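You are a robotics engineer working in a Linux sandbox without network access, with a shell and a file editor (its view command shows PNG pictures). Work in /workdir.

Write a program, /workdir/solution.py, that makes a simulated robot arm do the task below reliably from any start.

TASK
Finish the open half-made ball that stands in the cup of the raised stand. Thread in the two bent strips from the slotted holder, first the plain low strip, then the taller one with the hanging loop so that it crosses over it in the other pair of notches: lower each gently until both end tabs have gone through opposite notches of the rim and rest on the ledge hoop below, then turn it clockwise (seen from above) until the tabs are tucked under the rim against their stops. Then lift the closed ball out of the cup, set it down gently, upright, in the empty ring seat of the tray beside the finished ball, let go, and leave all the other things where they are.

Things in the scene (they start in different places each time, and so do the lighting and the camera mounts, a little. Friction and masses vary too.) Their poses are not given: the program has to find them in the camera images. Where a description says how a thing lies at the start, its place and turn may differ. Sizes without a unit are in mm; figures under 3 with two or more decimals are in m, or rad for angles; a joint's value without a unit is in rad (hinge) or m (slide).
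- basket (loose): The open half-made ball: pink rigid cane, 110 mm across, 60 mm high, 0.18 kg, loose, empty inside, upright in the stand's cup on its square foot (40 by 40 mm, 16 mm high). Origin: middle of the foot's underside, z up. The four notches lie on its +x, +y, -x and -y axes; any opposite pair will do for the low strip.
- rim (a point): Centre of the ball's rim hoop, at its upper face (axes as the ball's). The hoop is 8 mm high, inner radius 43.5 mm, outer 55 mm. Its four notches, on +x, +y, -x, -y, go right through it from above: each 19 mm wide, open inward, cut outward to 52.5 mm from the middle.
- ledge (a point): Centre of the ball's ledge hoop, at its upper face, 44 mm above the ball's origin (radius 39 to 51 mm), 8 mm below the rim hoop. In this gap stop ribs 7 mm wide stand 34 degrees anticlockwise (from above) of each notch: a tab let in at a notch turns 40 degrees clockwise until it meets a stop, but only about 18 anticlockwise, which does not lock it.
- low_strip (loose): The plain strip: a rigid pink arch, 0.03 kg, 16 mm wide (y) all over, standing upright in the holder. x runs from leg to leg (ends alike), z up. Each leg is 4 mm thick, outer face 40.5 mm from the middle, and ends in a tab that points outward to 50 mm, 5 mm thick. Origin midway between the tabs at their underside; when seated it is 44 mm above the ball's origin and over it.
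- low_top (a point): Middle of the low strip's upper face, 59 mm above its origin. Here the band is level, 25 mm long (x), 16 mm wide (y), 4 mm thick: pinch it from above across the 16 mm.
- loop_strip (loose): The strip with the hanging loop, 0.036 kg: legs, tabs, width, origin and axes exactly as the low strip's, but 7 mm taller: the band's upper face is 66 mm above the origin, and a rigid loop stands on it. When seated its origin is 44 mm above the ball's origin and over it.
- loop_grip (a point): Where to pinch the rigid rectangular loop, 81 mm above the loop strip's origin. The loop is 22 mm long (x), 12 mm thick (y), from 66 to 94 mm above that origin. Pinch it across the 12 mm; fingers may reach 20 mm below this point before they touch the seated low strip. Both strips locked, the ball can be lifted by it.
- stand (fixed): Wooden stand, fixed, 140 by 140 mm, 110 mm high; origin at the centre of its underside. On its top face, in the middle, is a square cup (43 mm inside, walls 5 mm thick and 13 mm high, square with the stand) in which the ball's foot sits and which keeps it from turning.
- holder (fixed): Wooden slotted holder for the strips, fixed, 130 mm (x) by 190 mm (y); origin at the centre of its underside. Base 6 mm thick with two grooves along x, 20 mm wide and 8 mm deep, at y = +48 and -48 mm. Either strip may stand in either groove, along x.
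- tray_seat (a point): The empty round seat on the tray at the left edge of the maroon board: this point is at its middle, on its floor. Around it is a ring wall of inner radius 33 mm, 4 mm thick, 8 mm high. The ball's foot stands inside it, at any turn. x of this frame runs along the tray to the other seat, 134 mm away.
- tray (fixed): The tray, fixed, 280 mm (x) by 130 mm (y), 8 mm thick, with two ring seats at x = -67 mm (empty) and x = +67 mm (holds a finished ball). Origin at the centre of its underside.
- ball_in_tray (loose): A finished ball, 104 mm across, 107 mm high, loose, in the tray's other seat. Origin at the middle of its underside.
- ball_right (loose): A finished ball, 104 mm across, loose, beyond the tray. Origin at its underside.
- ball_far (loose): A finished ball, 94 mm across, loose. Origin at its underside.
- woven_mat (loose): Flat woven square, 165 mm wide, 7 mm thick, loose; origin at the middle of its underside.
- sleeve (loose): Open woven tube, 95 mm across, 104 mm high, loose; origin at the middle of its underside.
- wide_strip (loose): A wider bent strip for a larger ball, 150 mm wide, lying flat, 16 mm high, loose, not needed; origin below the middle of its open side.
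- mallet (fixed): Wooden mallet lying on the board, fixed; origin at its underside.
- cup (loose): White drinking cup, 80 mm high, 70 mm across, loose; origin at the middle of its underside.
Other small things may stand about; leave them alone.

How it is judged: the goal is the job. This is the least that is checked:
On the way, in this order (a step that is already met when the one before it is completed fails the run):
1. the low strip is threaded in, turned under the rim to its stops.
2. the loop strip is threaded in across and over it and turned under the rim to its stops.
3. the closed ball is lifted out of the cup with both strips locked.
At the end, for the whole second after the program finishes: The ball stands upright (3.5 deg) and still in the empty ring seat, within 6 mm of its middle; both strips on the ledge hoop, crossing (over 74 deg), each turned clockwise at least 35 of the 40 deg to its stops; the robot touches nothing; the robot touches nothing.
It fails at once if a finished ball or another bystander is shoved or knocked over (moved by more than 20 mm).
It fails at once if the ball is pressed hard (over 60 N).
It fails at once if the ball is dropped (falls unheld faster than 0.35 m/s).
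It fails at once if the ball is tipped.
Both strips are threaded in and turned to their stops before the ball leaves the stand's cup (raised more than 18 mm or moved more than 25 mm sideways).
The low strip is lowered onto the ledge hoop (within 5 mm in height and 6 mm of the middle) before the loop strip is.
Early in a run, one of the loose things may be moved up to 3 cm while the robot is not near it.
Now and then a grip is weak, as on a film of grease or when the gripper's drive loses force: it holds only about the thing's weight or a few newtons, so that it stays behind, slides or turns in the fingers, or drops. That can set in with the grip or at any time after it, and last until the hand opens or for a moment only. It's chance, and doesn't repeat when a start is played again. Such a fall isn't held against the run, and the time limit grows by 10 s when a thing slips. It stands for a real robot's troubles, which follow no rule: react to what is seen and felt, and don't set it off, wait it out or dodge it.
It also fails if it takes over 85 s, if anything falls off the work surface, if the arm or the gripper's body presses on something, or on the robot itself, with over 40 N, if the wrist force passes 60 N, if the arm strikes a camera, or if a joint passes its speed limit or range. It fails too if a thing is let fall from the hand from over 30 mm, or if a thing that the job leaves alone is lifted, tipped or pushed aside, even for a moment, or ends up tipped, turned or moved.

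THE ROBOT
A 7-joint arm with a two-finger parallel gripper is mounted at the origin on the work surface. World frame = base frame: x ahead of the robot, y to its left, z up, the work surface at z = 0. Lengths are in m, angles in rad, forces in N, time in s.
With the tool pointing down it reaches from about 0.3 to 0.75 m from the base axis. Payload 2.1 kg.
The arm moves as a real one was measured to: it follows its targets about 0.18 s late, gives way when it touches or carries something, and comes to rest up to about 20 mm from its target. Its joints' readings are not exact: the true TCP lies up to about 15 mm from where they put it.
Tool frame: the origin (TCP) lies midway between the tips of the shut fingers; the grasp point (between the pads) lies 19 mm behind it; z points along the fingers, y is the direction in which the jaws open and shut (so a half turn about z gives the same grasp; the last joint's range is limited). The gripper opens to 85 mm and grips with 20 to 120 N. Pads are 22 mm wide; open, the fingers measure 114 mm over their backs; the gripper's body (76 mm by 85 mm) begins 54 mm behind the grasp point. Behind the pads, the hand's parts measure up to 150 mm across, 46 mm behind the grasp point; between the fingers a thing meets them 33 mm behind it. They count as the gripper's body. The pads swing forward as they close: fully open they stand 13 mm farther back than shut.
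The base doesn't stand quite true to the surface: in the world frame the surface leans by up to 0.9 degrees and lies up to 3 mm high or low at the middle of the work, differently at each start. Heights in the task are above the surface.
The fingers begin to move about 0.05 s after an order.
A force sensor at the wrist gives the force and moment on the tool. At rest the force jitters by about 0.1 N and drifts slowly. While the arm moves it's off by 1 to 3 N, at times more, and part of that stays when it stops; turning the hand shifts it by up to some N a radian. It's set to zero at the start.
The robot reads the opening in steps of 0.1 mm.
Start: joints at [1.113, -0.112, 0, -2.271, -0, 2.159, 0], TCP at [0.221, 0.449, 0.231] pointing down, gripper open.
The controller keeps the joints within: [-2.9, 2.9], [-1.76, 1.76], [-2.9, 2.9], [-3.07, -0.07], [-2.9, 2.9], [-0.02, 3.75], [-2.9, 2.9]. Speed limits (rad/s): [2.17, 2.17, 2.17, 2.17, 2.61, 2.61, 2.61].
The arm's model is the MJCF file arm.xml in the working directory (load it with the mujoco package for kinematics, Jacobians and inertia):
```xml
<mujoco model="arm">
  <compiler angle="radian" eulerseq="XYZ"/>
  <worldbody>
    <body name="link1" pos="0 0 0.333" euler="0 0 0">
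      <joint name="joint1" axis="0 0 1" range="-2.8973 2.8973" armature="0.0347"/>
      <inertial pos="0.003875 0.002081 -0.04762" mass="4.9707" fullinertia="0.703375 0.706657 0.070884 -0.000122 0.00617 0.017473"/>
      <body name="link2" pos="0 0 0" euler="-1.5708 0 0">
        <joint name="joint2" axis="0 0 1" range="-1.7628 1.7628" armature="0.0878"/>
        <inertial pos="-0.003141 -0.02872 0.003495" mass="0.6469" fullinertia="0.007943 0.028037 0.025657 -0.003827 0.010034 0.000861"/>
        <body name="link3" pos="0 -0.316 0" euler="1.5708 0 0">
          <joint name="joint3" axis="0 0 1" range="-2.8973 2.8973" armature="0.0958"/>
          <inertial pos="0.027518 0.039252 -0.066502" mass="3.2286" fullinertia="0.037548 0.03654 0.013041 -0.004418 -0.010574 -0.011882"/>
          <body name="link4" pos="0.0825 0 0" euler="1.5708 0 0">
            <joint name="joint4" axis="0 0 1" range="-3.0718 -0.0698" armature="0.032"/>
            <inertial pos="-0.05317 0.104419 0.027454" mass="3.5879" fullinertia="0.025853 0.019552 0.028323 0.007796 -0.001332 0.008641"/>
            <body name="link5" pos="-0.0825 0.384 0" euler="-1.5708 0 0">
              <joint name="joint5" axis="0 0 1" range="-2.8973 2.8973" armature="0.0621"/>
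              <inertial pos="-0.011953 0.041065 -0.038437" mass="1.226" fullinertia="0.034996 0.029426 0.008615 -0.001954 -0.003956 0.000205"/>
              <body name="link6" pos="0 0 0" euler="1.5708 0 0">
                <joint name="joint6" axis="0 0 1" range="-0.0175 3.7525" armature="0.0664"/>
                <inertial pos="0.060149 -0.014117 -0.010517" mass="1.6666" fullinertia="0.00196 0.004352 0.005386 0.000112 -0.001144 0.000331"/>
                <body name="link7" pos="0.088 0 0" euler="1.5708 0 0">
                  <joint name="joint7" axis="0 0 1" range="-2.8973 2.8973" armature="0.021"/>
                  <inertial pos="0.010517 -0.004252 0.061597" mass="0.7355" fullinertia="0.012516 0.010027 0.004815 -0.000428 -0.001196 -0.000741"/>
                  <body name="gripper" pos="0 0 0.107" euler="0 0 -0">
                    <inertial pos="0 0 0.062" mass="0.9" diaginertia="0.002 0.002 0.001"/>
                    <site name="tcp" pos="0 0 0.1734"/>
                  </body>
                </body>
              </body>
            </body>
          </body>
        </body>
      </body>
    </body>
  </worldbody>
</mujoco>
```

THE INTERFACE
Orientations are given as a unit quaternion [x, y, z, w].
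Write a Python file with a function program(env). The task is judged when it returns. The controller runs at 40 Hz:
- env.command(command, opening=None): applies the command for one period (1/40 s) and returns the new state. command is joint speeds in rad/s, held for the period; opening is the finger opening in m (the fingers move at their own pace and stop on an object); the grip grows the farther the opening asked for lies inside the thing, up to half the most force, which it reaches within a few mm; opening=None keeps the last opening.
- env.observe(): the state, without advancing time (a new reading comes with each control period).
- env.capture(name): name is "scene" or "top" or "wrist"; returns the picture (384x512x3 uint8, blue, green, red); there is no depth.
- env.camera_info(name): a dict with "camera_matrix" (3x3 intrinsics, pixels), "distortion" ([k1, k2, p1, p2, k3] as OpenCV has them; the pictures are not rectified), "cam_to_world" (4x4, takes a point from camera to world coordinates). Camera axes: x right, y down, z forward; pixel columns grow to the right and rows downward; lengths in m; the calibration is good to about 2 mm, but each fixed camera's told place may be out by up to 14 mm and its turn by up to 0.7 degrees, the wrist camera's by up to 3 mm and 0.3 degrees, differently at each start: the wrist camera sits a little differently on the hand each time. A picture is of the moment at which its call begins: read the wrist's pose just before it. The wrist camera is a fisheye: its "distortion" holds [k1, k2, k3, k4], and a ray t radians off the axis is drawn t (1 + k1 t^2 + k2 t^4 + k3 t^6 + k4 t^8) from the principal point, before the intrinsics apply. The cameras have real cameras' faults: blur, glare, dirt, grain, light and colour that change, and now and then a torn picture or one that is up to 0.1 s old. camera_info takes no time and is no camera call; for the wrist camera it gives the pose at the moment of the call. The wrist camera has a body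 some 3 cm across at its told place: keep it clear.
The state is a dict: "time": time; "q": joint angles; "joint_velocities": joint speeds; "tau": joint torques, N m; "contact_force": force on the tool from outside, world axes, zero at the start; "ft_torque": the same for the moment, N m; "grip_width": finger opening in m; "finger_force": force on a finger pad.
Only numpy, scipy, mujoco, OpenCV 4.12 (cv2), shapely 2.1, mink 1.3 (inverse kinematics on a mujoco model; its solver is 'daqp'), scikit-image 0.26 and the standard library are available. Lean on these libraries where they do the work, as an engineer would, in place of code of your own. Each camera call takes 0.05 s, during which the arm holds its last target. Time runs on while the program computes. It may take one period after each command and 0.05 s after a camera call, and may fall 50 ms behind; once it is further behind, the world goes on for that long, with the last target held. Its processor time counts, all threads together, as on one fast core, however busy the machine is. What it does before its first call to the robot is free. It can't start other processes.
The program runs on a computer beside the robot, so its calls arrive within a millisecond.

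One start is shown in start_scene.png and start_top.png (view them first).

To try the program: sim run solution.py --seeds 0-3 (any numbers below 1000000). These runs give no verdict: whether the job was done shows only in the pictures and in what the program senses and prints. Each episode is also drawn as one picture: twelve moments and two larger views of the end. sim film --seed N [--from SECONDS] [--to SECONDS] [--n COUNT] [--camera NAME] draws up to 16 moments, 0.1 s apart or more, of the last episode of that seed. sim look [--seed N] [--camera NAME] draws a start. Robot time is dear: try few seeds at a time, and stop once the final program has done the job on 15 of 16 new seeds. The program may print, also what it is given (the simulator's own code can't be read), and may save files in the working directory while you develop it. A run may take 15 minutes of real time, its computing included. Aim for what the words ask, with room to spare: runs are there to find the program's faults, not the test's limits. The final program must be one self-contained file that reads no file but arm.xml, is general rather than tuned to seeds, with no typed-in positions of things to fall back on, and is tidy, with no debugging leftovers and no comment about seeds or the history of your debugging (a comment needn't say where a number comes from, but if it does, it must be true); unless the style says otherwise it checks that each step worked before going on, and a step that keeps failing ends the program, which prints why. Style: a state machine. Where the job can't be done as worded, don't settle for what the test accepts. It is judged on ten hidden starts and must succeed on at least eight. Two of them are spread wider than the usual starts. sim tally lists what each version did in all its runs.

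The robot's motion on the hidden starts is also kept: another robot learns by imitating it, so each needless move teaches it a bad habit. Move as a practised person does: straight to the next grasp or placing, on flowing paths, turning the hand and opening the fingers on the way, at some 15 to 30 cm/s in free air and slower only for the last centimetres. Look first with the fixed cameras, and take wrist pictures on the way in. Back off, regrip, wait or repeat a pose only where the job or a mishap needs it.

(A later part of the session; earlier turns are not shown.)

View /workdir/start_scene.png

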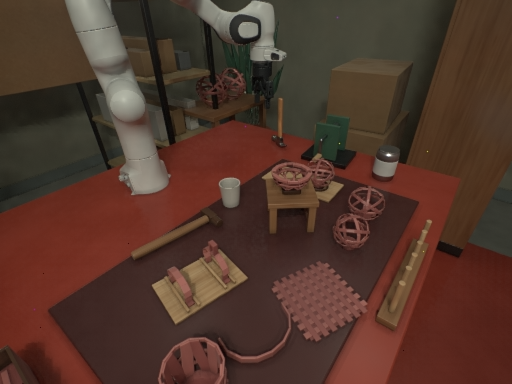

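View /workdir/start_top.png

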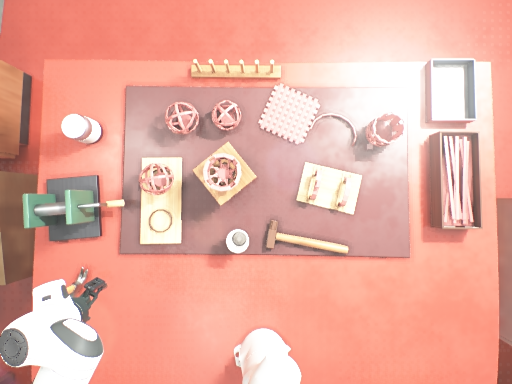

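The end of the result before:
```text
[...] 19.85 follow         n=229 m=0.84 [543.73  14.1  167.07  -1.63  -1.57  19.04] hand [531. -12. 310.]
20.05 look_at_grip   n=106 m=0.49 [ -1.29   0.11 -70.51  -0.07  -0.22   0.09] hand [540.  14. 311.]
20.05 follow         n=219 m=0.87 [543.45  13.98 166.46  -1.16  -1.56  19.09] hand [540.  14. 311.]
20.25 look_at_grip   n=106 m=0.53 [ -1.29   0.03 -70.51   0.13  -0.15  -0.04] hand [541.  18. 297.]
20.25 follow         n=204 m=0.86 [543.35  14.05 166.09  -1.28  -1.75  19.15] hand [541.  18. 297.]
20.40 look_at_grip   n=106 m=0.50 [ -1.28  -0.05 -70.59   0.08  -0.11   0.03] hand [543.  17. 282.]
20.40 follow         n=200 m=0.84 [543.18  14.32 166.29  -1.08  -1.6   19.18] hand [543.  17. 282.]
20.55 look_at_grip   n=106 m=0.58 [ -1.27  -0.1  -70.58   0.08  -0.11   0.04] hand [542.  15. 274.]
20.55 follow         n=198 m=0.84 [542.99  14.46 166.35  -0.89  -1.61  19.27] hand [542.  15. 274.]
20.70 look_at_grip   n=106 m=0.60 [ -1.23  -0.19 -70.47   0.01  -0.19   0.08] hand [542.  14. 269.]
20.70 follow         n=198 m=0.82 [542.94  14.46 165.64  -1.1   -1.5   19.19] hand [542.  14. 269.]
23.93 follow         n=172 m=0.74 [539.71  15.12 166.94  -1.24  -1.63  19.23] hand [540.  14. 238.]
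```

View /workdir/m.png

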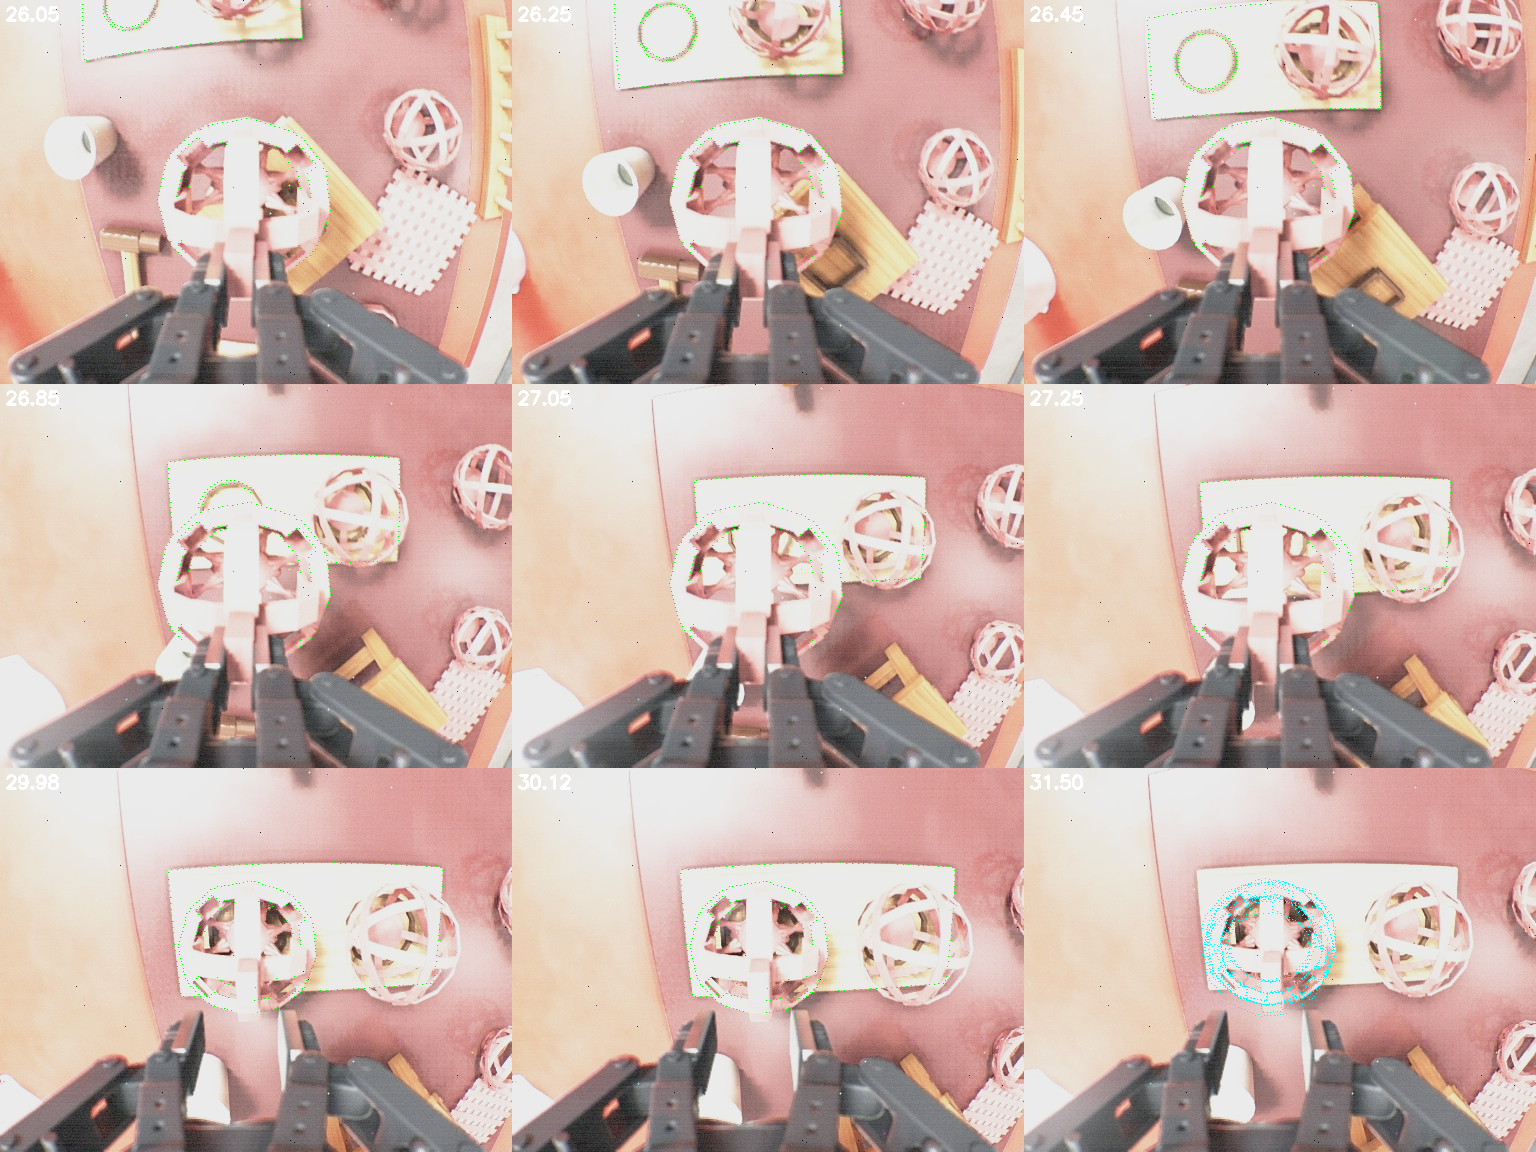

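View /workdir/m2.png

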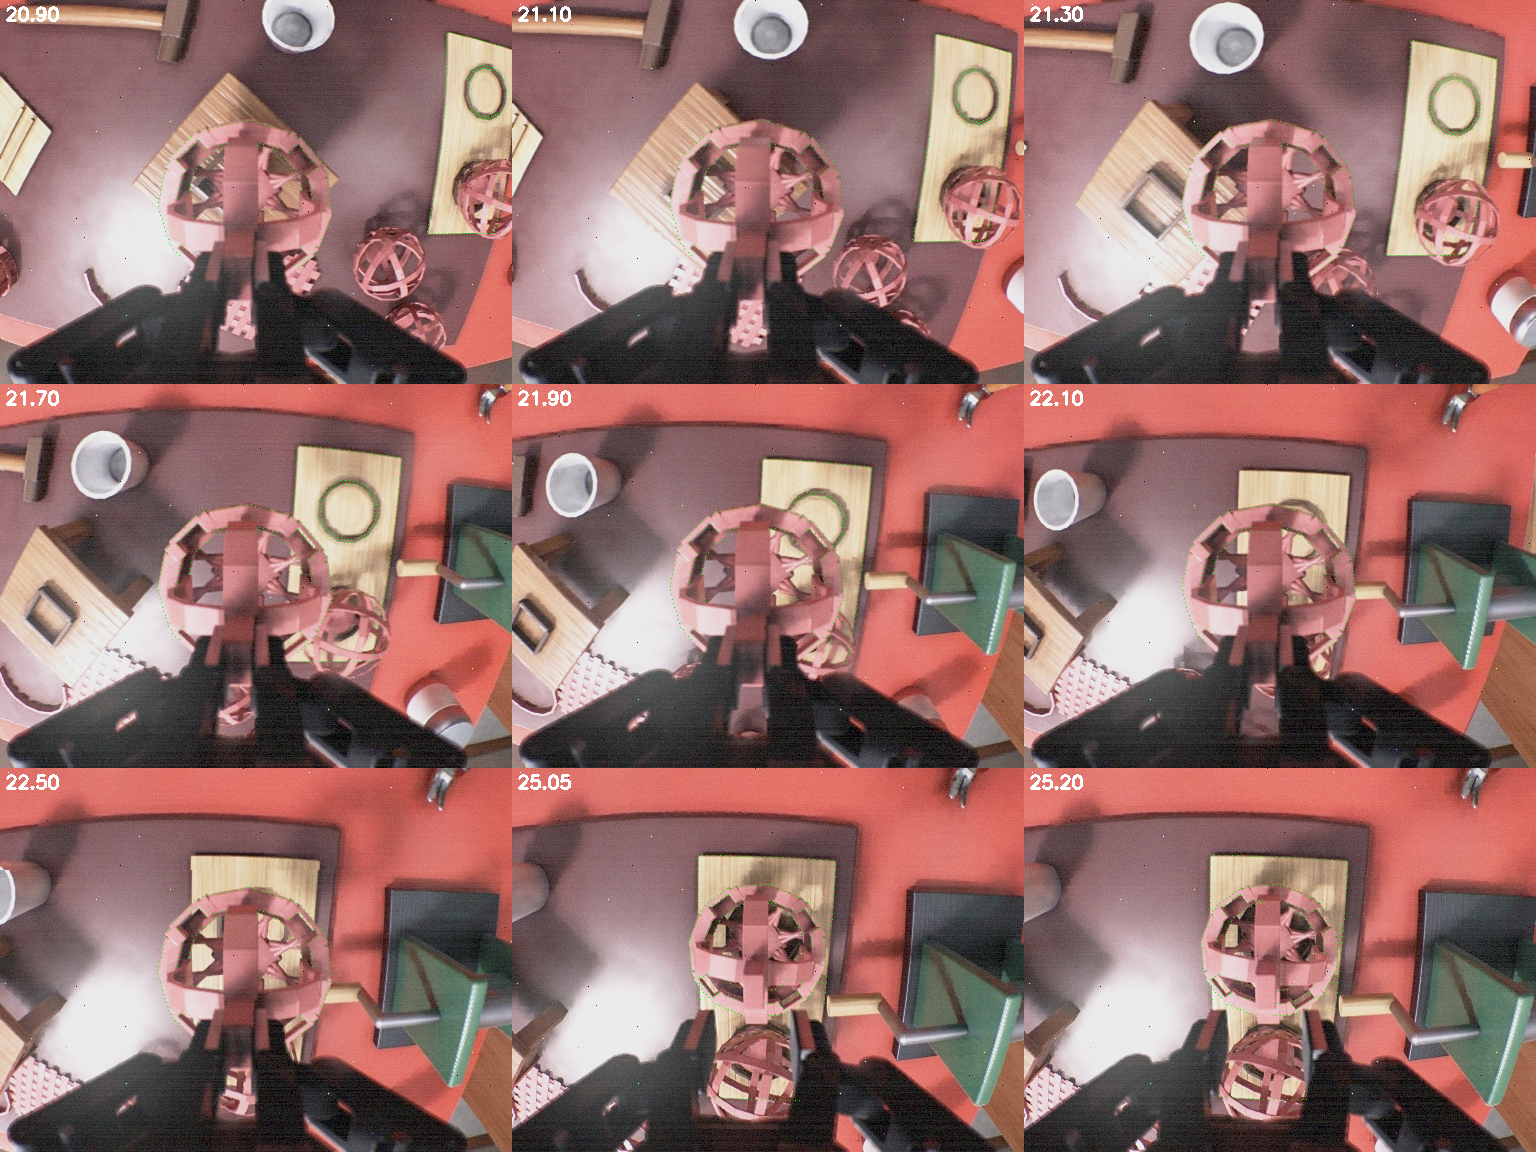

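```bash
cd /workdir; python dev/show.py 4 s 9.3 10.3 2; echo; python dev/show.py 6 s 8.3 9.2 2; echo; python dev/show.py 11 s 19.8 25 5; echo; python dev/show.py 14 s 22.4 24.4 4
```

```bash
cd /workdir; for s in 9 10 12 13 16 17 18 19; do echo "== $s"; python dev/show.py $s f 0 40 | awk '$2=="look"{f=1} f&&$2=="follow"' | cut -c1-125; done
```

```text
9.32 [644.7  75.5 224.   42.4] [-0.  -0.1  0.4 -0.  -0.   0. ] [ 0.1  0.3 -0.2] [-0.04  0.1   0.01] 15.6 12.1
9.37 [644.7  75.5 222.7  42.4] [-0.  -0.1  0.3 -0.  -0.   0. ] [0.2 0.2 0. ] [-0.05  0.09 -0.  ] 15.6 12.1
9.42 [644.8  75.5 221.3  42.4] [ 0.  -0.1  0.2 -0.  -0.   0. ] [-0.   0.6 -0.3] [-0.04  0.11 -0.01] 15.6 12.1
9.47 [644.9  75.5 219.9  42.4] [ 0.  -0.1  0.1 -0.  -0.   0. ] [ 0.4  0.2 -0.1] [-0.05  0.08  0.01] 15.6 12.1
9.52 [644.9  75.5 218.6  42.4] [ 0.1 -0.1 -0.1 -0.  -0.   0. ] [ 0.5 -0.  -0.1] [-0.04  0.09  0.  ] 15.6 12.1
9.57 [645.1  75.6 217.3  42.4] [ 0.1 -0.1 -0.1 -0.  -0.   0. ] [0.1 0.  0.4] [-0.02  0.08  0.01] 15.6 12.1
9.62 [645.3  75.6 216.2  42.4] [ 0.3 -0.   0.1 -0.  -0.   0. ] [ 0.1 -0.3  1.1] [-0.07  0.11  0.  ] 15.6 12.4
9.67 [645.5  75.6 215.6  42.4] [ 0.5 -0.   0.7 -0.  -0.1  0. ] [0.4 0.2 1.4] [-0.05  0.11  0.01] 15.6 12.4
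9.72 [645.5  75.7 215.1  42.4] [ 0.5 -0.   1.4 -0.  -0.1  0. ] [0.2 0.1 1.4] [-0.05  0.1   0.01] 15.6 12.1
9.77 [645.5  75.7 214.6  42.4] [ 0.4  0.   2.1 -0.  -0.1  0. ] [0.  0.3 1.4] [-0.02  0.12 -0.  ] 15.6 12.1
9.82 [645.6  75.7 214.   42.4] [ 0.4 -0.   2.5 -0.  -0.1  0. ] [ 0.3 -0.2  1.3] [-0.04  0.11  0.  ] 15.6 12.1
9.87 [645.8  75.7 213.4  42.4] [ 0.6  0.   2.8  0.  -0.2  0. ] [-0.5 -0.5  5.6] [-0.15  0.32  0.01] 14.4 58.4
9.92 [645.9  75.7 213.4  42.4] [ 0.2  0.   0.1  0.  -0.  -0. ] [-1.2 -0.4  4.6] [-0.15  0.44 -0.01] 14.2 58.3
9.97 [645.9  75.7 213.6  42.4] [ 0.2  0.   0.2  0.  -0.  -0. ] [-0.8 -0.5  2.5] [-0.12  0.34 -0.  ] 14.2 58.4
10.02 [645.9  75.7 213.7  42.4] [ 0.1  0.   0.2  0.  -0.   0. ] [ 0.2  0.1 -0.1] [-0.05  0.09  0.01] 14.2 58.4
10.07 [645.9  75.7 213.7  42.3] [ 0.1  0.  -0.1  0.  -0.   0. ] [ 0.1 -0.  -0.5] [-0.06  0.09  0.02] 14.2 58.4
10.12 [645.9  75.7 213.7  42. ] [ 0.1  0.  -0.4  0.  -0.   0.1] [-0.1  0.2 -0.3] [-0.04  0.11  0.04] 14.2 58.4
10.17 [645.8  75.7 213.7  41. ] [ 0.1  0.  -0.6  0.  -0.   0.2] [0.1 0.  0.1] [-0.04  0.11  0.03] 14.2 58.4
10.22 [645.8  75.7 213.7  39.4] [ 0.1  0.  -0.7  0.  -0.   0.2] [0.3 0.9 0.2] [-0.06  0.08  0.03] 14.2 58.4
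10.27 [645.8  75.7 213.7  37.2] [ 0.1  0.  -0.7  0.  -0.   0.3] [ 0.2  0.5 -0.4] [-0.06  0.11  0.02] 14.2 58.4

8.33 [538.2  -6.9 228.   97.9] [ 0.2 -0.2 -0.2 -0.   0.  -0. ] [-0.6  0.1  0.1] [-0.08 -0.02 -0.01] 15.8 6.9
8.38 [538.3  -6.9 226.6  97.9] [ 0.2 -0.2 -0.3 -0.   0.  -0. ] [-0.8 -0.2 -0.1] [-0.06 -0.02 -0.01] 15.8 6.9
8.43 [538.3  -6.8 225.4  97.9] [ 0.2 -0.2 -0.3 -0.   0.  -0. ] [-0.2  0.4 -0.1] [-0.06 -0.01  0.01] 15.8 6.9
8.48 [538.3  -6.8 224.2  97.9] [ 0.1 -0.2 -0.2 -0.   0.  -0. ] [-0.4  0.1  0. ] [-0.07 -0.04 -0.01] 15.8 6.9
8.53 [538.2  -6.7 223.   97.9] [ 0.1 -0.1 -0.2 -0.   0.  -0. ] [-0.6  0.2  0. ] [-0.07 -0.04 -0.  ] 15.8 6.9
8.58 [538.2  -6.7 221.9  97.9] [ 0.1 -0.1 -0.  -0.   0.  -0. ] [-0.4  0.3  0.4] [-0.07 -0.01 -0.  ] 15.8 6.9
8.63 [538.3  -6.6 220.9  97.9] [ 0.1 -0.   0.2 -0.  -0.  -0. ] [-0.5  0.   0.6] [-0.05 -0.    0.01] 15.8 7.1
8.68 [538.4  -6.6 220.1  97.9] [ 0.2 -0.   0.7 -0.  -0.1 -0. ] [-0.5  0.2  1.1] [-0.06  0.01  0.03] 15.8 7.2
8.73 [538.5  -6.6 219.4  97.9] [ 0.3 -0.1  1.2 -0.  -0.1 -0. ] [-0.4  0.1  1.2] [-0.05 -0.   -0.02] 15.8 7.0
8.78 [538.5  -6.6 218.7  97.9] [ 0.3 -0.1  1.5 -0.  -0.1 -0. ] [-0.4  0.2  1.1] [-0.07 -0.   -0.  ] 15.8 7.0
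8.83 [538.5  -6.6 217.9  97.9] [ 0.3 -0.1  1.7 -0.  -0.1 -0. ] [-3.   0.5 12.8] [0.13 0.54 0.03] 14.5 47.7
8.88 [538.9  -6.6 218.   97.9] [ 0.4  0.   0.1  0.  -0.1  0. ] [-1.9  0.2  5.2] [ 0.01  0.39 -0.  ] 14.0 58.4
8.93 [538.9  -6.6 218.1  97.9] [ 0.4  0.   0.2  0.  -0.1  0. ] [-1.2  0.1  2.4] [-0.03  0.23 -0.  ] 14.0 58.5
8.98 [538.7  -6.6 218.3  97.9] [ 0.1  0.1  0.3  0.  -0.1  0. ] [-0.5  0.2  0.1] [-0.07 -0.    0.01] 14.0 58.4
9.03 [538.6  -6.6 218.3  97.9] [ 0.1  0.1  0.   0.  -0.   0.1] [-0.3  0.1  0. ] [-0.07 -0.04  0.01] 14.0 58.4
9.08 [538.6  -6.6 218.3  97.6] [ 0.1  0.1 -0.3  0.  -0.   0.2] [-0.1  0.2  0.1] [-0.05 -0.01  0.02] 14.0 58.5
9.13 [538.6  -6.6 218.3  96.7] [ 0.1  0.1 -0.5  0.  -0.   0.3] [-0.5 -0.1 -0.3] [-0.08 -0.01 -0.  ] 14.0 58.5
9.18 [538.6  -6.6 218.3  95.1] [ 0.   0.1 -0.6  0.  -0.   0.4] [-0.2 -0.5  0.1] [-0.05  0.    0.  ] 14.0 58.5

19.85 [531.3 -11.8 310.4 -68.1] [-0.7 -0.3  0.2 -0.  -0.  -0.2] [-0.4  1.1 -1.8] [0.22 0.06 0.  ] 10.8 61.9
20.02 [538.9  12.2 311.  -70.5] [-0.2  0.4  0.  -0.  -0.  -0.1] [-0.3  1.3 -0.2] [ 0.24  0.04 -0.01] 10.8 61.9
20.20 [540.8  17.8 301.6 -71.1] [-0.4  0.1  0.2 -0.   0.2 -0. ] [0.5 0.6 0.4] [0.15 0.13 0.  ] 11.4 29.1
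20.38 [543.1  17.1 284.5 -71. ] [ 1.6  0.2  0.7 -0.  -0.  -0. ] [ 0.7 -0.6  0.2] [ 0.13  0.05 -0.  ] 11.4 28.4
20.55 [542.1  15.2 273.8 -71. ] [ 0.7  0.  -0.4 -0.   0.1 -0.1] [-0.3  0.1 -0.1] [ 0.09  0.08 -0.  ] 11.4 28.4
20.77 [541.4  14.5 267.2 -71. ] [ 0.2 -0.1  0.8 -0.  -0.  -0.1] [-0.2  0.3 -0. ] [ 0.12  0.06 -0.  ] 11.4 28.4
20.90 [541.3  14.5 262.8 -70.9] [ 0.2 -0.1  0.8 -0.  -0.  -0.1] [-0.6 -0.2 -0.4] [ 0.13  0.08 -0.01] 11.4 28.4
21.02 [541.4  14.6 259.3 -70.9] [ 0.3 -0.1  0.2 -0.  -0.  -0. ] [-0.2  0.2 -0.3] [0.12 0.09 0.  ] 11.4 28.4
21.15 [541.3  14.6 257.6 -70.9] [ 0.2 -0.1 -0.4 -0.   0.  -0. ] [0.1 0.3 0.3] [ 0.14  0.08 -0.01] 11.4 28.4
21.27 [541.1  14.6 256.  -70.9] [ 0.  -0.1 -0.3 -0.   0.  -0. ] [0.4 0.4 0.3] [ 0.12  0.09 -0.  ] 11.4 28.4
21.40 [541.2  14.5 253.8 -70.9] [-0.  -0.1  0.2 -0.  -0.  -0. ] [-0.1  0.  -0.1] [ 0.12  0.08 -0.  ] 11.4 28.4
21.52 [541.2  14.5 250.9 -70.9] [-0.  -0.1  0.4  0.  -0.  -0. ] [-0.2  0.3  0. ] [ 0.13  0.08 -0.  ] 11.4 28.4
21.65 [541.4  14.5 247.5 -70.9] [ 0.  -0.   0.1  0.  -0.  -0. ] [-0.3  0.7 -0.4] [0.12 0.07 0.02] 11.4 28.4
21.77 [541.5  14.4 244.1 -70.9] [ 0.1 -0.1 -0.2  0.   0.  -0. ] [-0.5  0.3 -0.6] [0.1  0.08 0.01] 11.4 28.4
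21.90 [541.6  14.3 240.9 -70.9] [ 0.1 -0.1 -0.2  0.   0.  -0.1] [-0.2  0.7 -0.3] [0.13 0.09 0.01] 11.4 28.4
22.02 [541.6  14.3 238.  -70.9] [ 0.  -0.1 -0.   0.   0.  -0. ] [-0.5  0.4  0.5] [0.08 0.1  0.01] 11.4 28.5
22.15 [541.8  13.9 237.2 -70.9] [ 0.  -0.1 -0.2 -0.  -0.  -0. ] [-0.6  0.4  2.6] [ 0.13  0.32 -0.02] 11.4 28.3
22.27 [541.9  13.9 237.6 -70.9] [ 0.1 -0.1 -0.2 -0.  -0.1  0.1] [-0.   0.3 -0.2] [0.14 0.08 0.01] 11.4 28.0
22.40 [541.9  13.7 237.8 -72.9] [ 0.1 -0.3 -0.5 -0.  -0.1  0.3] [ 0.2  0.2 -0.6] [0.12 0.09 0.04] 11.4 27.9
22.52 [541.8  13.7 237.8 -78.7] [ 0.2 -0.3 -0.6 -0.  -0.1  0.4] [-0.   0.3 -0.8] [ 0.12  0.08 -0.01] 11.4 27.9
22.65 [541.7  13.7 237.8 -85.8] [ 0.2 -0.3 -0.6 -0.  -0.   0.3] [ 0.2 -0.5 -0.6] [0.13 0.06 0.02] 11.4 27.9
22.77 [541.4  13.7 237.8 -92.9] [ 0.2 -0.3 -0.6 -0.1 -0.   0.3] [-0.1 -0.4 -0.7] [0.14 0.06 0.  ] 11.4 27.9
22.90 [ 541.2   13.7  237.8 -100.2] [ 0.1 -0.3 -0.6 -0.1 -0.   0.3] [ 0.  -0.4 -0.7] [ 0.13  0.05 -0.01] 11.4 27.9
23.02 [ 541.    13.7  237.7 -106.6] [ 0.1 -0.3 -0.6 -0.1 -0.   0.2] [-0.8  0.8 -0.1] [ 0.14  0.04 -0.02] 11.4 27.9
23.15 [ 540.7   13.7  237.6 -109.6] [-0.2 -0.3 -0.8 -0.1  0.   0.2] [-0.7  0.6  0.5] [0.26 0.34 0.04] 11.4 28.0
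23.27 [ 540.3   13.7  237.5 -110.7] [-0.5 -0.4 -0.8 -0.1  0.   0.4] [-1.3  0.6 -0. ] [0.36 0.51 0.07] 11.4 28.1
23.40 [ 540.2   13.7  237.5 -112. ] [-0.5 -0.4 -0.8 -0.1  0.1  0.4] [-1.7  1.5  0.3] [0.42 0.65 0.13] 11.4 28.6
23.52 [ 540.2   13.8  237.6 -113.3] [-0.6 -0.2 -0.8 -0.1  0.1  0.5] [-2.5  1.6  0.4] [0.43 0.81 0.14] 11.4 29.8
23.65 [ 540.    13.9  237.5 -114.7] [-0.7 -0.1 -0.9 -0.1  0.1  0.5] [-2.8  2.1  0.9] [0.54 0.87 0.14] 11.4 30.9
23.77 [ 539.8   14.   237.6 -116.1] [-0.8 -0.1 -0.7 -0.1  0.1  0.5] [-2.4  1.3 -0.2] [0.48 0.8  0.16] 11.5 29.0
23.90 [ 539.8   14.   237.6 -117.4] [-0.8 -0.1 -0.7 -0.1  0.1  0.6] [-1.4  0.7  0.2] [0.31 0.5  0.21] 11.6 28.4
24.07 [ 539.8   14.   237.6 -118.1] [-0.  -0.   0.   0.  -0.  -1.1] [-0.8  0.6  0.1] [0.26 0.42 0.17] 11.6 27.7
24.20 [ 538.7   13.9  239.  -116.7] [-1.1 -0.1 -0.5 -0.   0.2  0.4] [-0.5  0.  -2.8] [0.11 0.17 0.16] 11.6 21.1
24.32 [ 537.6   14.2  245.5 -116.6] [-1.9 -0.  -6.8 -0.   0.3  0.4] [  0.9   0.6 -10.5] [ 0.17 -0.54  0.24] 10.5 58.7
24.45 [ 537.4   15.   251.  -116.6] [ -1.7  -0.1 -15.8  -0.1   0.7   0.5] [  1.4   0.3 -10. ] [-0.02 -0.6   0.21] 10.5 58.7
24.62 [ 537.    24.9  269.4 -116.8] [-2.5 -1.8 -6.8 -0.1  0.8  0. ] [-1.4 -1.6 -2.7] [-0.17  0.11 -0.03] 10.5 59.4
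24.80 [ 541.2   58.6  280.6 -115. ] [ 1.  -1.2  3.6 -0.2 -0.3  0.1] [ 0.1 -1.8 -1. ] [-0.07 -0.11 -0.01] 10.5 59.4
24.98 [ 540.4  107.9  277.8 -112.5] [-1.4  0.   0.2 -0.2 -0.   0.1] [-1.7  2.  -2.5] [ 0.39  0.02 -0.  ] 10.5 59.4

22.43 [423.1 384.2 235.1   3.7] [ 1.1  1.5  1.8 -0.  -0.1  0. ] [-0.5  0.8 -3.2] [0.04 0.07 0.01] 10.8 59.2
22.57 [424.2 384.4 201.4   3.6] [ 1.4  1.4  0.2 -0.   0.   0. ] [ 0.7  0.5 -2.3] [ 0.06  0.1  -0.01] 10.8 59.1
22.68 [424.3 384.2 179.5   3.6] [ 0.9  1.  -0.8 -0.   0.1  0. ] [ 0.2  0.1 -4.2] [0.04 0.09 0.01] 10.8 59.1
22.77 [424.3 384.  166.    3.6] [ 0.5  0.7 -0.8 -0.   0.1  0. ] [ 0.3  0.2 -5.2] [ 0.01  0.11 -0.01] 10.8 59.1
22.88 [424.3 383.8 163.3   3.6] [ 0.3  0.4 -0.5  0.   0.   0. ] [-0.1 -0.2 -2.3] [0.02 0.13 0.01] 10.8 59.1
22.98 [424.1 383.6 162.9   3.6] [0.1 0.2 0.2 0.  0.  0. ] [-0.1  0.5 -2.2] [0.02 0.09 0.  ] 10.8 59.1
23.07 [423.9 383.4 161.8   3.6] [-0.2  0.   0.9  0.   0.   0. ] [-0.4  0.2 -2.4] [0.02 0.1  0.  ] 10.8 59.1
23.18 [423.9 383.4 159.7   3.6] [-0.2 -0.   1.2  0.1 -0.   0. ] [-0.   0.2 -2.4] [0.04 0.1  0.01] 10.8 59.1
23.27 [424.2 383.3 156.3   3.6] [ 0.  -0.1  0.9  0.1 -0.  -0. ] [-0.5  0.2 -2.3] [ 0.03  0.09 -0.  ] 10.8 59.1
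23.38 [424.4 383.3 152.4   3.6] [ 0.2 -0.1  0.2  0.1  0.  -0.1] [ 0.1 -0.3 -2. ] [ 0.    0.09 -0.  ] 10.8 59.1
23.48 [424.6 383.4 148.7   3.6] [ 0.2  0.  -0.4  0.   0.  -0.1] [-0.2  0.3 -2.5] [ 0.03  0.08 -0.  ] 10.8 59.1
23.57 [424.9 383.8 145.7   3.6] [ 0.5  0.4 -0.1  0.1  0.  -0.1] [ 0.3  0.8 -1.5] [ 0.24  0.15 -0.01] 10.8 59.3
23.68 [425.4 384.3 144.    3.6] [ 1.   0.9  1.4  0.2 -0.1 -0.1] [ 0.3  1.  -1.1] [0.24 0.08 0.  ] 10.8 59.3
23.77 [425.6 384.5 141.9   3.6] [ 1.   1.1  2.5  0.2 -0.1 -0.1] [ 0.3  0.5 -0.3] [0.22 0.05 0.03] 10.8 59.4
23.88 [425.2 383.8 139.2   3.6] [-0.2 -0.5 -1.5 -0.1  0.   0. ] [-0.2 -0.1  0.5] [0.04 0.11 0.01] 10.8 59.4
23.98 [424.9 383.2 137.3   3.6] [-0.6 -1.1 -3.1 -0.2  0.1  0. ] [-0.1  0.1 -0.9] [ 0.04  0.1  -0.  ] 10.8 59.4
24.07 [425.2 383.5 137.4   3.6] [-0.3 -0.8 -1.6 -0.1  0.   0. ] [ 0.1  0.4 -0.2] [ 0.03  0.12 -0.02] 10.8 59.4
24.18 [425.5 383.8 137.6   3.6] [-0.  -0.5 -0.1 -0.  -0.   0. ] [-0.1  0.4 -0.8] [ 0.04  0.11 -0.01] 10.8 59.4
24.27 [425.7 384.  137.8   3.6] [ 0.2 -0.3  0.2 -0.  -0.1  0. ] [-0.   0.1 -0.2] [ 0.    0.13 -0.  ] 24.0 0.0
24.38 [426.  384.3 138.3   3.6] [ 0.5 -0.   0.7  0.  -0.1  0. ] [-0.1  0.2 -0.7] [0.02 0.1  0.  ] 35.8 0.0
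```

```text
== 9
20.68 follow         n=127 m=0.85 [488.97 391.76  21.75  -0.45  -1.48   1.17] hand [555. 204. 280.]
20.88 follow         n=189 m=0.73 [490.03 392.42  24.22   0.77  -0.46   1.17] hand [535. 258. 281.]
21.07 follow         n=196 m=0.70 [490.4  393.9   27.07   1.23  -1.53   1.23] hand [513. 313. 279.]
21.27 follow         n=135 m=0.70 [488.85 394.83  23.35  -0.7   -1.91   1.2 ] hand [497. 361. 279.]
21.48 follow         n= 94 m=0.81 [488.8  393.97  22.9   -0.49  -1.67   1.19] hand [487. 386. 278.]
21.68 follow         n= 95 m=0.79 [488.94 393.96  23.4   -0.13  -0.95   1.22] hand [486. 393. 246.]
24.30 follow         n=111 m=0.83 [488.36 394.2   24.19   0.02  -0.73   1.25] hand [485. 392. 199.]
24.30 follow         n=218 m=0.69 [488.57 394.25  67.42  -0.09  -0.65  29.15] hand [485. 392. 199.]
== 10
19.92 follow         n= 91 m=0.89 [459.86 280.23  23.83  -1.48  -1.05  -3.46] hand [526.  87. 282.]
20.12 follow         n=179 m=0.86 [460.5  281.24  28.24   1.58  -0.79  -3.37] hand [507. 142. 282.]
20.32 follow         n=211 m=0.78 [460.74 282.4   29.56   1.81  -0.84  -3.32] hand [487. 199. 281.]
20.52 follow         n=145 m=0.79 [460.95 283.33  29.44   1.53  -0.15  -3.21] hand [469. 246. 283.]
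20.72 follow         n= 93 m=0.84 [460.71 283.26  28.12   0.36  -0.63  -3.22] hand [459. 273. 284.]
20.92 follow         n= 94 m=0.80 [460.45 283.4   27.24   1.15  -0.58  -3.13] hand [460. 279. 257.]
21.12 follow         n= 98 m=0.84 [460.03 283.78  27.91   0.44  -0.58  -3.09] hand [461. 281. 211.]
23.77 follow         n=113 m=0.87 [459.85 283.87  27.87   0.64  -0.51  -3.07] hand [460. 280. 202.]
23.77 follow         n=212 m=0.75 [460.36 283.13  69.97  -0.28  -0.72 -32.52] hand [460. 280. 202.]
== 12
20.25 follow         n=123 m=0.78 [465.69 304.91  23.61  -0.08  -1.55   0.56] hand [575. 155. 283.]
20.45 follow         n=189 m=0.70 [465.16 306.15  23.76  -0.38  -2.44   0.33] hand [544. 198. 285.]
20.65 follow         n=198 m=0.79 [465.27 307.07  24.99  -0.67  -2.1    0.35] hand [514. 236. 281.]
20.85 follow         n=151 m=0.82 [465.11 308.14  25.81  -1.09  -1.89   0.32] hand [482. 274. 280.]
21.05 follow         n= 93 m=0.85 [465.34 307.88  25.12  -0.39  -1.96   0.49] hand [459. 304. 275.]
21.25 follow         n= 85 m=0.92 [465.15 308.3   23.96  -0.3   -2.19   0.66] hand [460. 308. 236.]
23.88 follow         n= 92 m=0.96 [464.6  308.7   24.52   0.1   -1.7    0.65] hand [461. 309. 200.]
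23.88 follow         n=214 m=0.80 [464.48 308.2   67.62  -0.62  -1.88  -1.34] hand [461. 309. 200.]
== 13
20.82 follow         n=104 m=0.92 [426.19 300.32  26.43  -0.36  -0.95  -2.97] hand [571.  96. 266.]
21.02 follow         n=123 m=0.91 [425.73 301.53  26.31  -0.21  -1.57  -3.03] hand [559. 112. 282.]
21.23 follow         n=177 m=0.83 [426.45 302.74  27.65   0.16  -0.23  -3.08] hand [532. 151. 283.]
21.43 follow         n=223 m=0.83 [426.66 303.84  29.67   1.73  -0.91  -3.07] hand [502. 192. 280.]
21.62 follow         n=186 m=0.79 [426.71 305.2   29.9    1.08  -0.57  -2.9 ] hand [470. 235. 283.]
21.82 follow         n=130 m=0.77 [427.04 306.19  31.77  -0.14  -0.04  -3.05] hand [439. 278. 285.]
22.02 follow         n= 94 m=0.84 [425.43 306.31  23.85   0.89  -0.72  -2.48] hand [424. 300. 275.]
22.23 follow         n= 96 m=0.83 [425.93 306.16  29.36   0.12  -0.67  -3.04] hand [425. 302. 235.]
24.85 follow         n=120 m=0.87 [425.37 306.24  28.99   0.63  -0.72  -2.99] hand [425. 304. 203.]
24.85 follow         n=217 m=0.77 [425.41 305.25  71.26   0.28  -0.71 -51.79] hand [425. 304. 203.]
== 16
20.58 follow         n=111 m=0.85 [484.24 292.87  27.31  -0.83  -1.09 -36.41] hand [545. 123. 284.]
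20.78 follow         n=179 m=0.80 [483.99 294.34  27.89  -1.67  -1.06 -36.45] hand [524. 174. 285.]
20.98 follow         n=187 m=0.80 [483.92 295.45  28.61  -1.83  -0.78 -36.51] hand [505. 225. 284.]
21.18 follow         n=137 m=0.72 [483.79 296.33  24.64  -0.99   0.27 -35.44] hand [490. 274. 284.]
21.38 follow         n= 88 m=0.89 [483.7  295.3   23.78  -0.42   0.39 -36.13] hand [480. 298. 276.]
21.58 follow         n= 84 m=0.97 [483.13 295.75  26.91  -0.9   -1.45 -36.15] hand [484. 300. 236.]
24.31 follow         n= 93 m=0.94 [482.58 295.95  26.99  -0.38  -1.44 -36.1 ] hand [483. 298. 201.]
24.31 follow         n=212 m=0.74 [482.57 295.6   70.39  -0.81  -0.89 -37.  ] hand [483. 298. 201.]
== 17
26.68 follow         n= 98 m=0.83 [497.01 311.83  33.88   0.23  -1.07  22.83] hand [511.  72. 269.]
26.88 follow         n=127 m=0.77 [497.52 313.45  34.4    0.64  -0.75  22.73] hand [508.  92. 283.]
27.08 follow         n=192 m=0.77 [497.24 314.71  34.47   2.17  -0.61  22.62] hand [507. 140. 286.]
27.28 follow         n=234 m=0.77 [497.22 315.48  33.84   2.2   -0.91  22.62] hand [504. 190. 289.]
27.48 follow         n=175 m=0.77 [496.93 317.19  29.51   3.3   -0.62  22.74] hand [500. 243. 290.]
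27.68 follow         n=110 m=0.82 [496.84 317.36  33.8    0.58  -1.02  22.62] hand [494. 291. 290.]
27.88 follow         n= 94 m=0.85 [496.79 317.32  34.24   0.3   -0.9   22.71] hand [493. 309. 269.]
28.08 follow         n= 97 m=0.79 [495.82 317.46  32.39   0.35  -1.74  22.79] hand [496. 312. 225.]
30.68 follow         n=115 m=0.85 [495.37 317.71  32.12   0.96  -1.28  22.79] hand [495. 314. 206.]
30.68 follow         n=215 m=0.77 [495.85 316.41  74.38   0.65  -1.59 -12.56] hand [495. 314. 206.]
== 18
24.53 follow         n=124 m=0.80 [477.07 229.65  27.29   0.3   -2.27  -6.28] hand [515.  54. 283.]
24.73 follow         n=211 m=0.76 [477.34 230.53  28.89   0.44  -2.06  -6.22] hand [500. 107. 285.]
24.93 follow         n=189 m=0.83 [477.29 231.82  29.73   0.34  -1.9   -6.32] hand [485. 161. 284.]
25.13 follow         n=122 m=0.79 [477.47 232.    29.67  -0.52  -1.7   -6.26] hand [473. 211. 284.]
25.33 follow         n= 94 m=0.76 [477.22 231.71  29.17  -0.07  -1.8   -6.05] hand [469. 231. 272.]
25.53 follow         n= 97 m=0.79 [477.05 232.19  29.86   0.47  -1.41  -5.98] hand [473. 233. 231.]
28.16 follow         n=105 m=0.83 [476.16 232.45  27.6    0.35  -2.19  -5.97] hand [473. 230. 202.]
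28.16 follow         n=212 m=0.71 [476.29 231.37  70.66   0.51  -2.26 -32.31] hand [473. 230. 202.]
== 19
29.20 follow         n=125 m=0.76 [451.37 279.97  23.77   0.53   0.18 -24.85] hand [509.  64. 279.]
29.40 follow         n=188 m=0.74 [450.82 281.45  25.44  -0.17  -1.14 -25.  ] hand [490. 118. 279.]
29.60 follow         n=214 m=0.79 [450.99 283.03  26.72   0.36  -1.63 -25.06] hand [475. 171. 279.]
29.80 follow         n=160 m=0.79 [450.67 284.32  25.82   0.06  -2.   -25.14] hand [464. 228. 281.]
30.00 follow         n=102 m=0.80 [450.23 284.38  25.49   0.06  -1.88 -25.11] hand [450. 270. 281.]
30.20 follow         n= 95 m=0.81 [450.19 284.2   25.52   0.61  -1.71 -24.98] hand [447. 282. 261.]
30.40 follow         n= 97 m=0.76 [449.59 284.63  25.73   0.7   -1.68 -24.95] hand [448. 283. 217.]
32.95 follow         n=119 m=0.85 [449.34 284.75  25.89   0.99  -1.51 -24.96] hand [445. 283. 199.]
32.95 follow         n=209 m=0.80 [449.17 283.14  68.17   0.29  -1.34  21.79] hand [445. 283. 199.]
```

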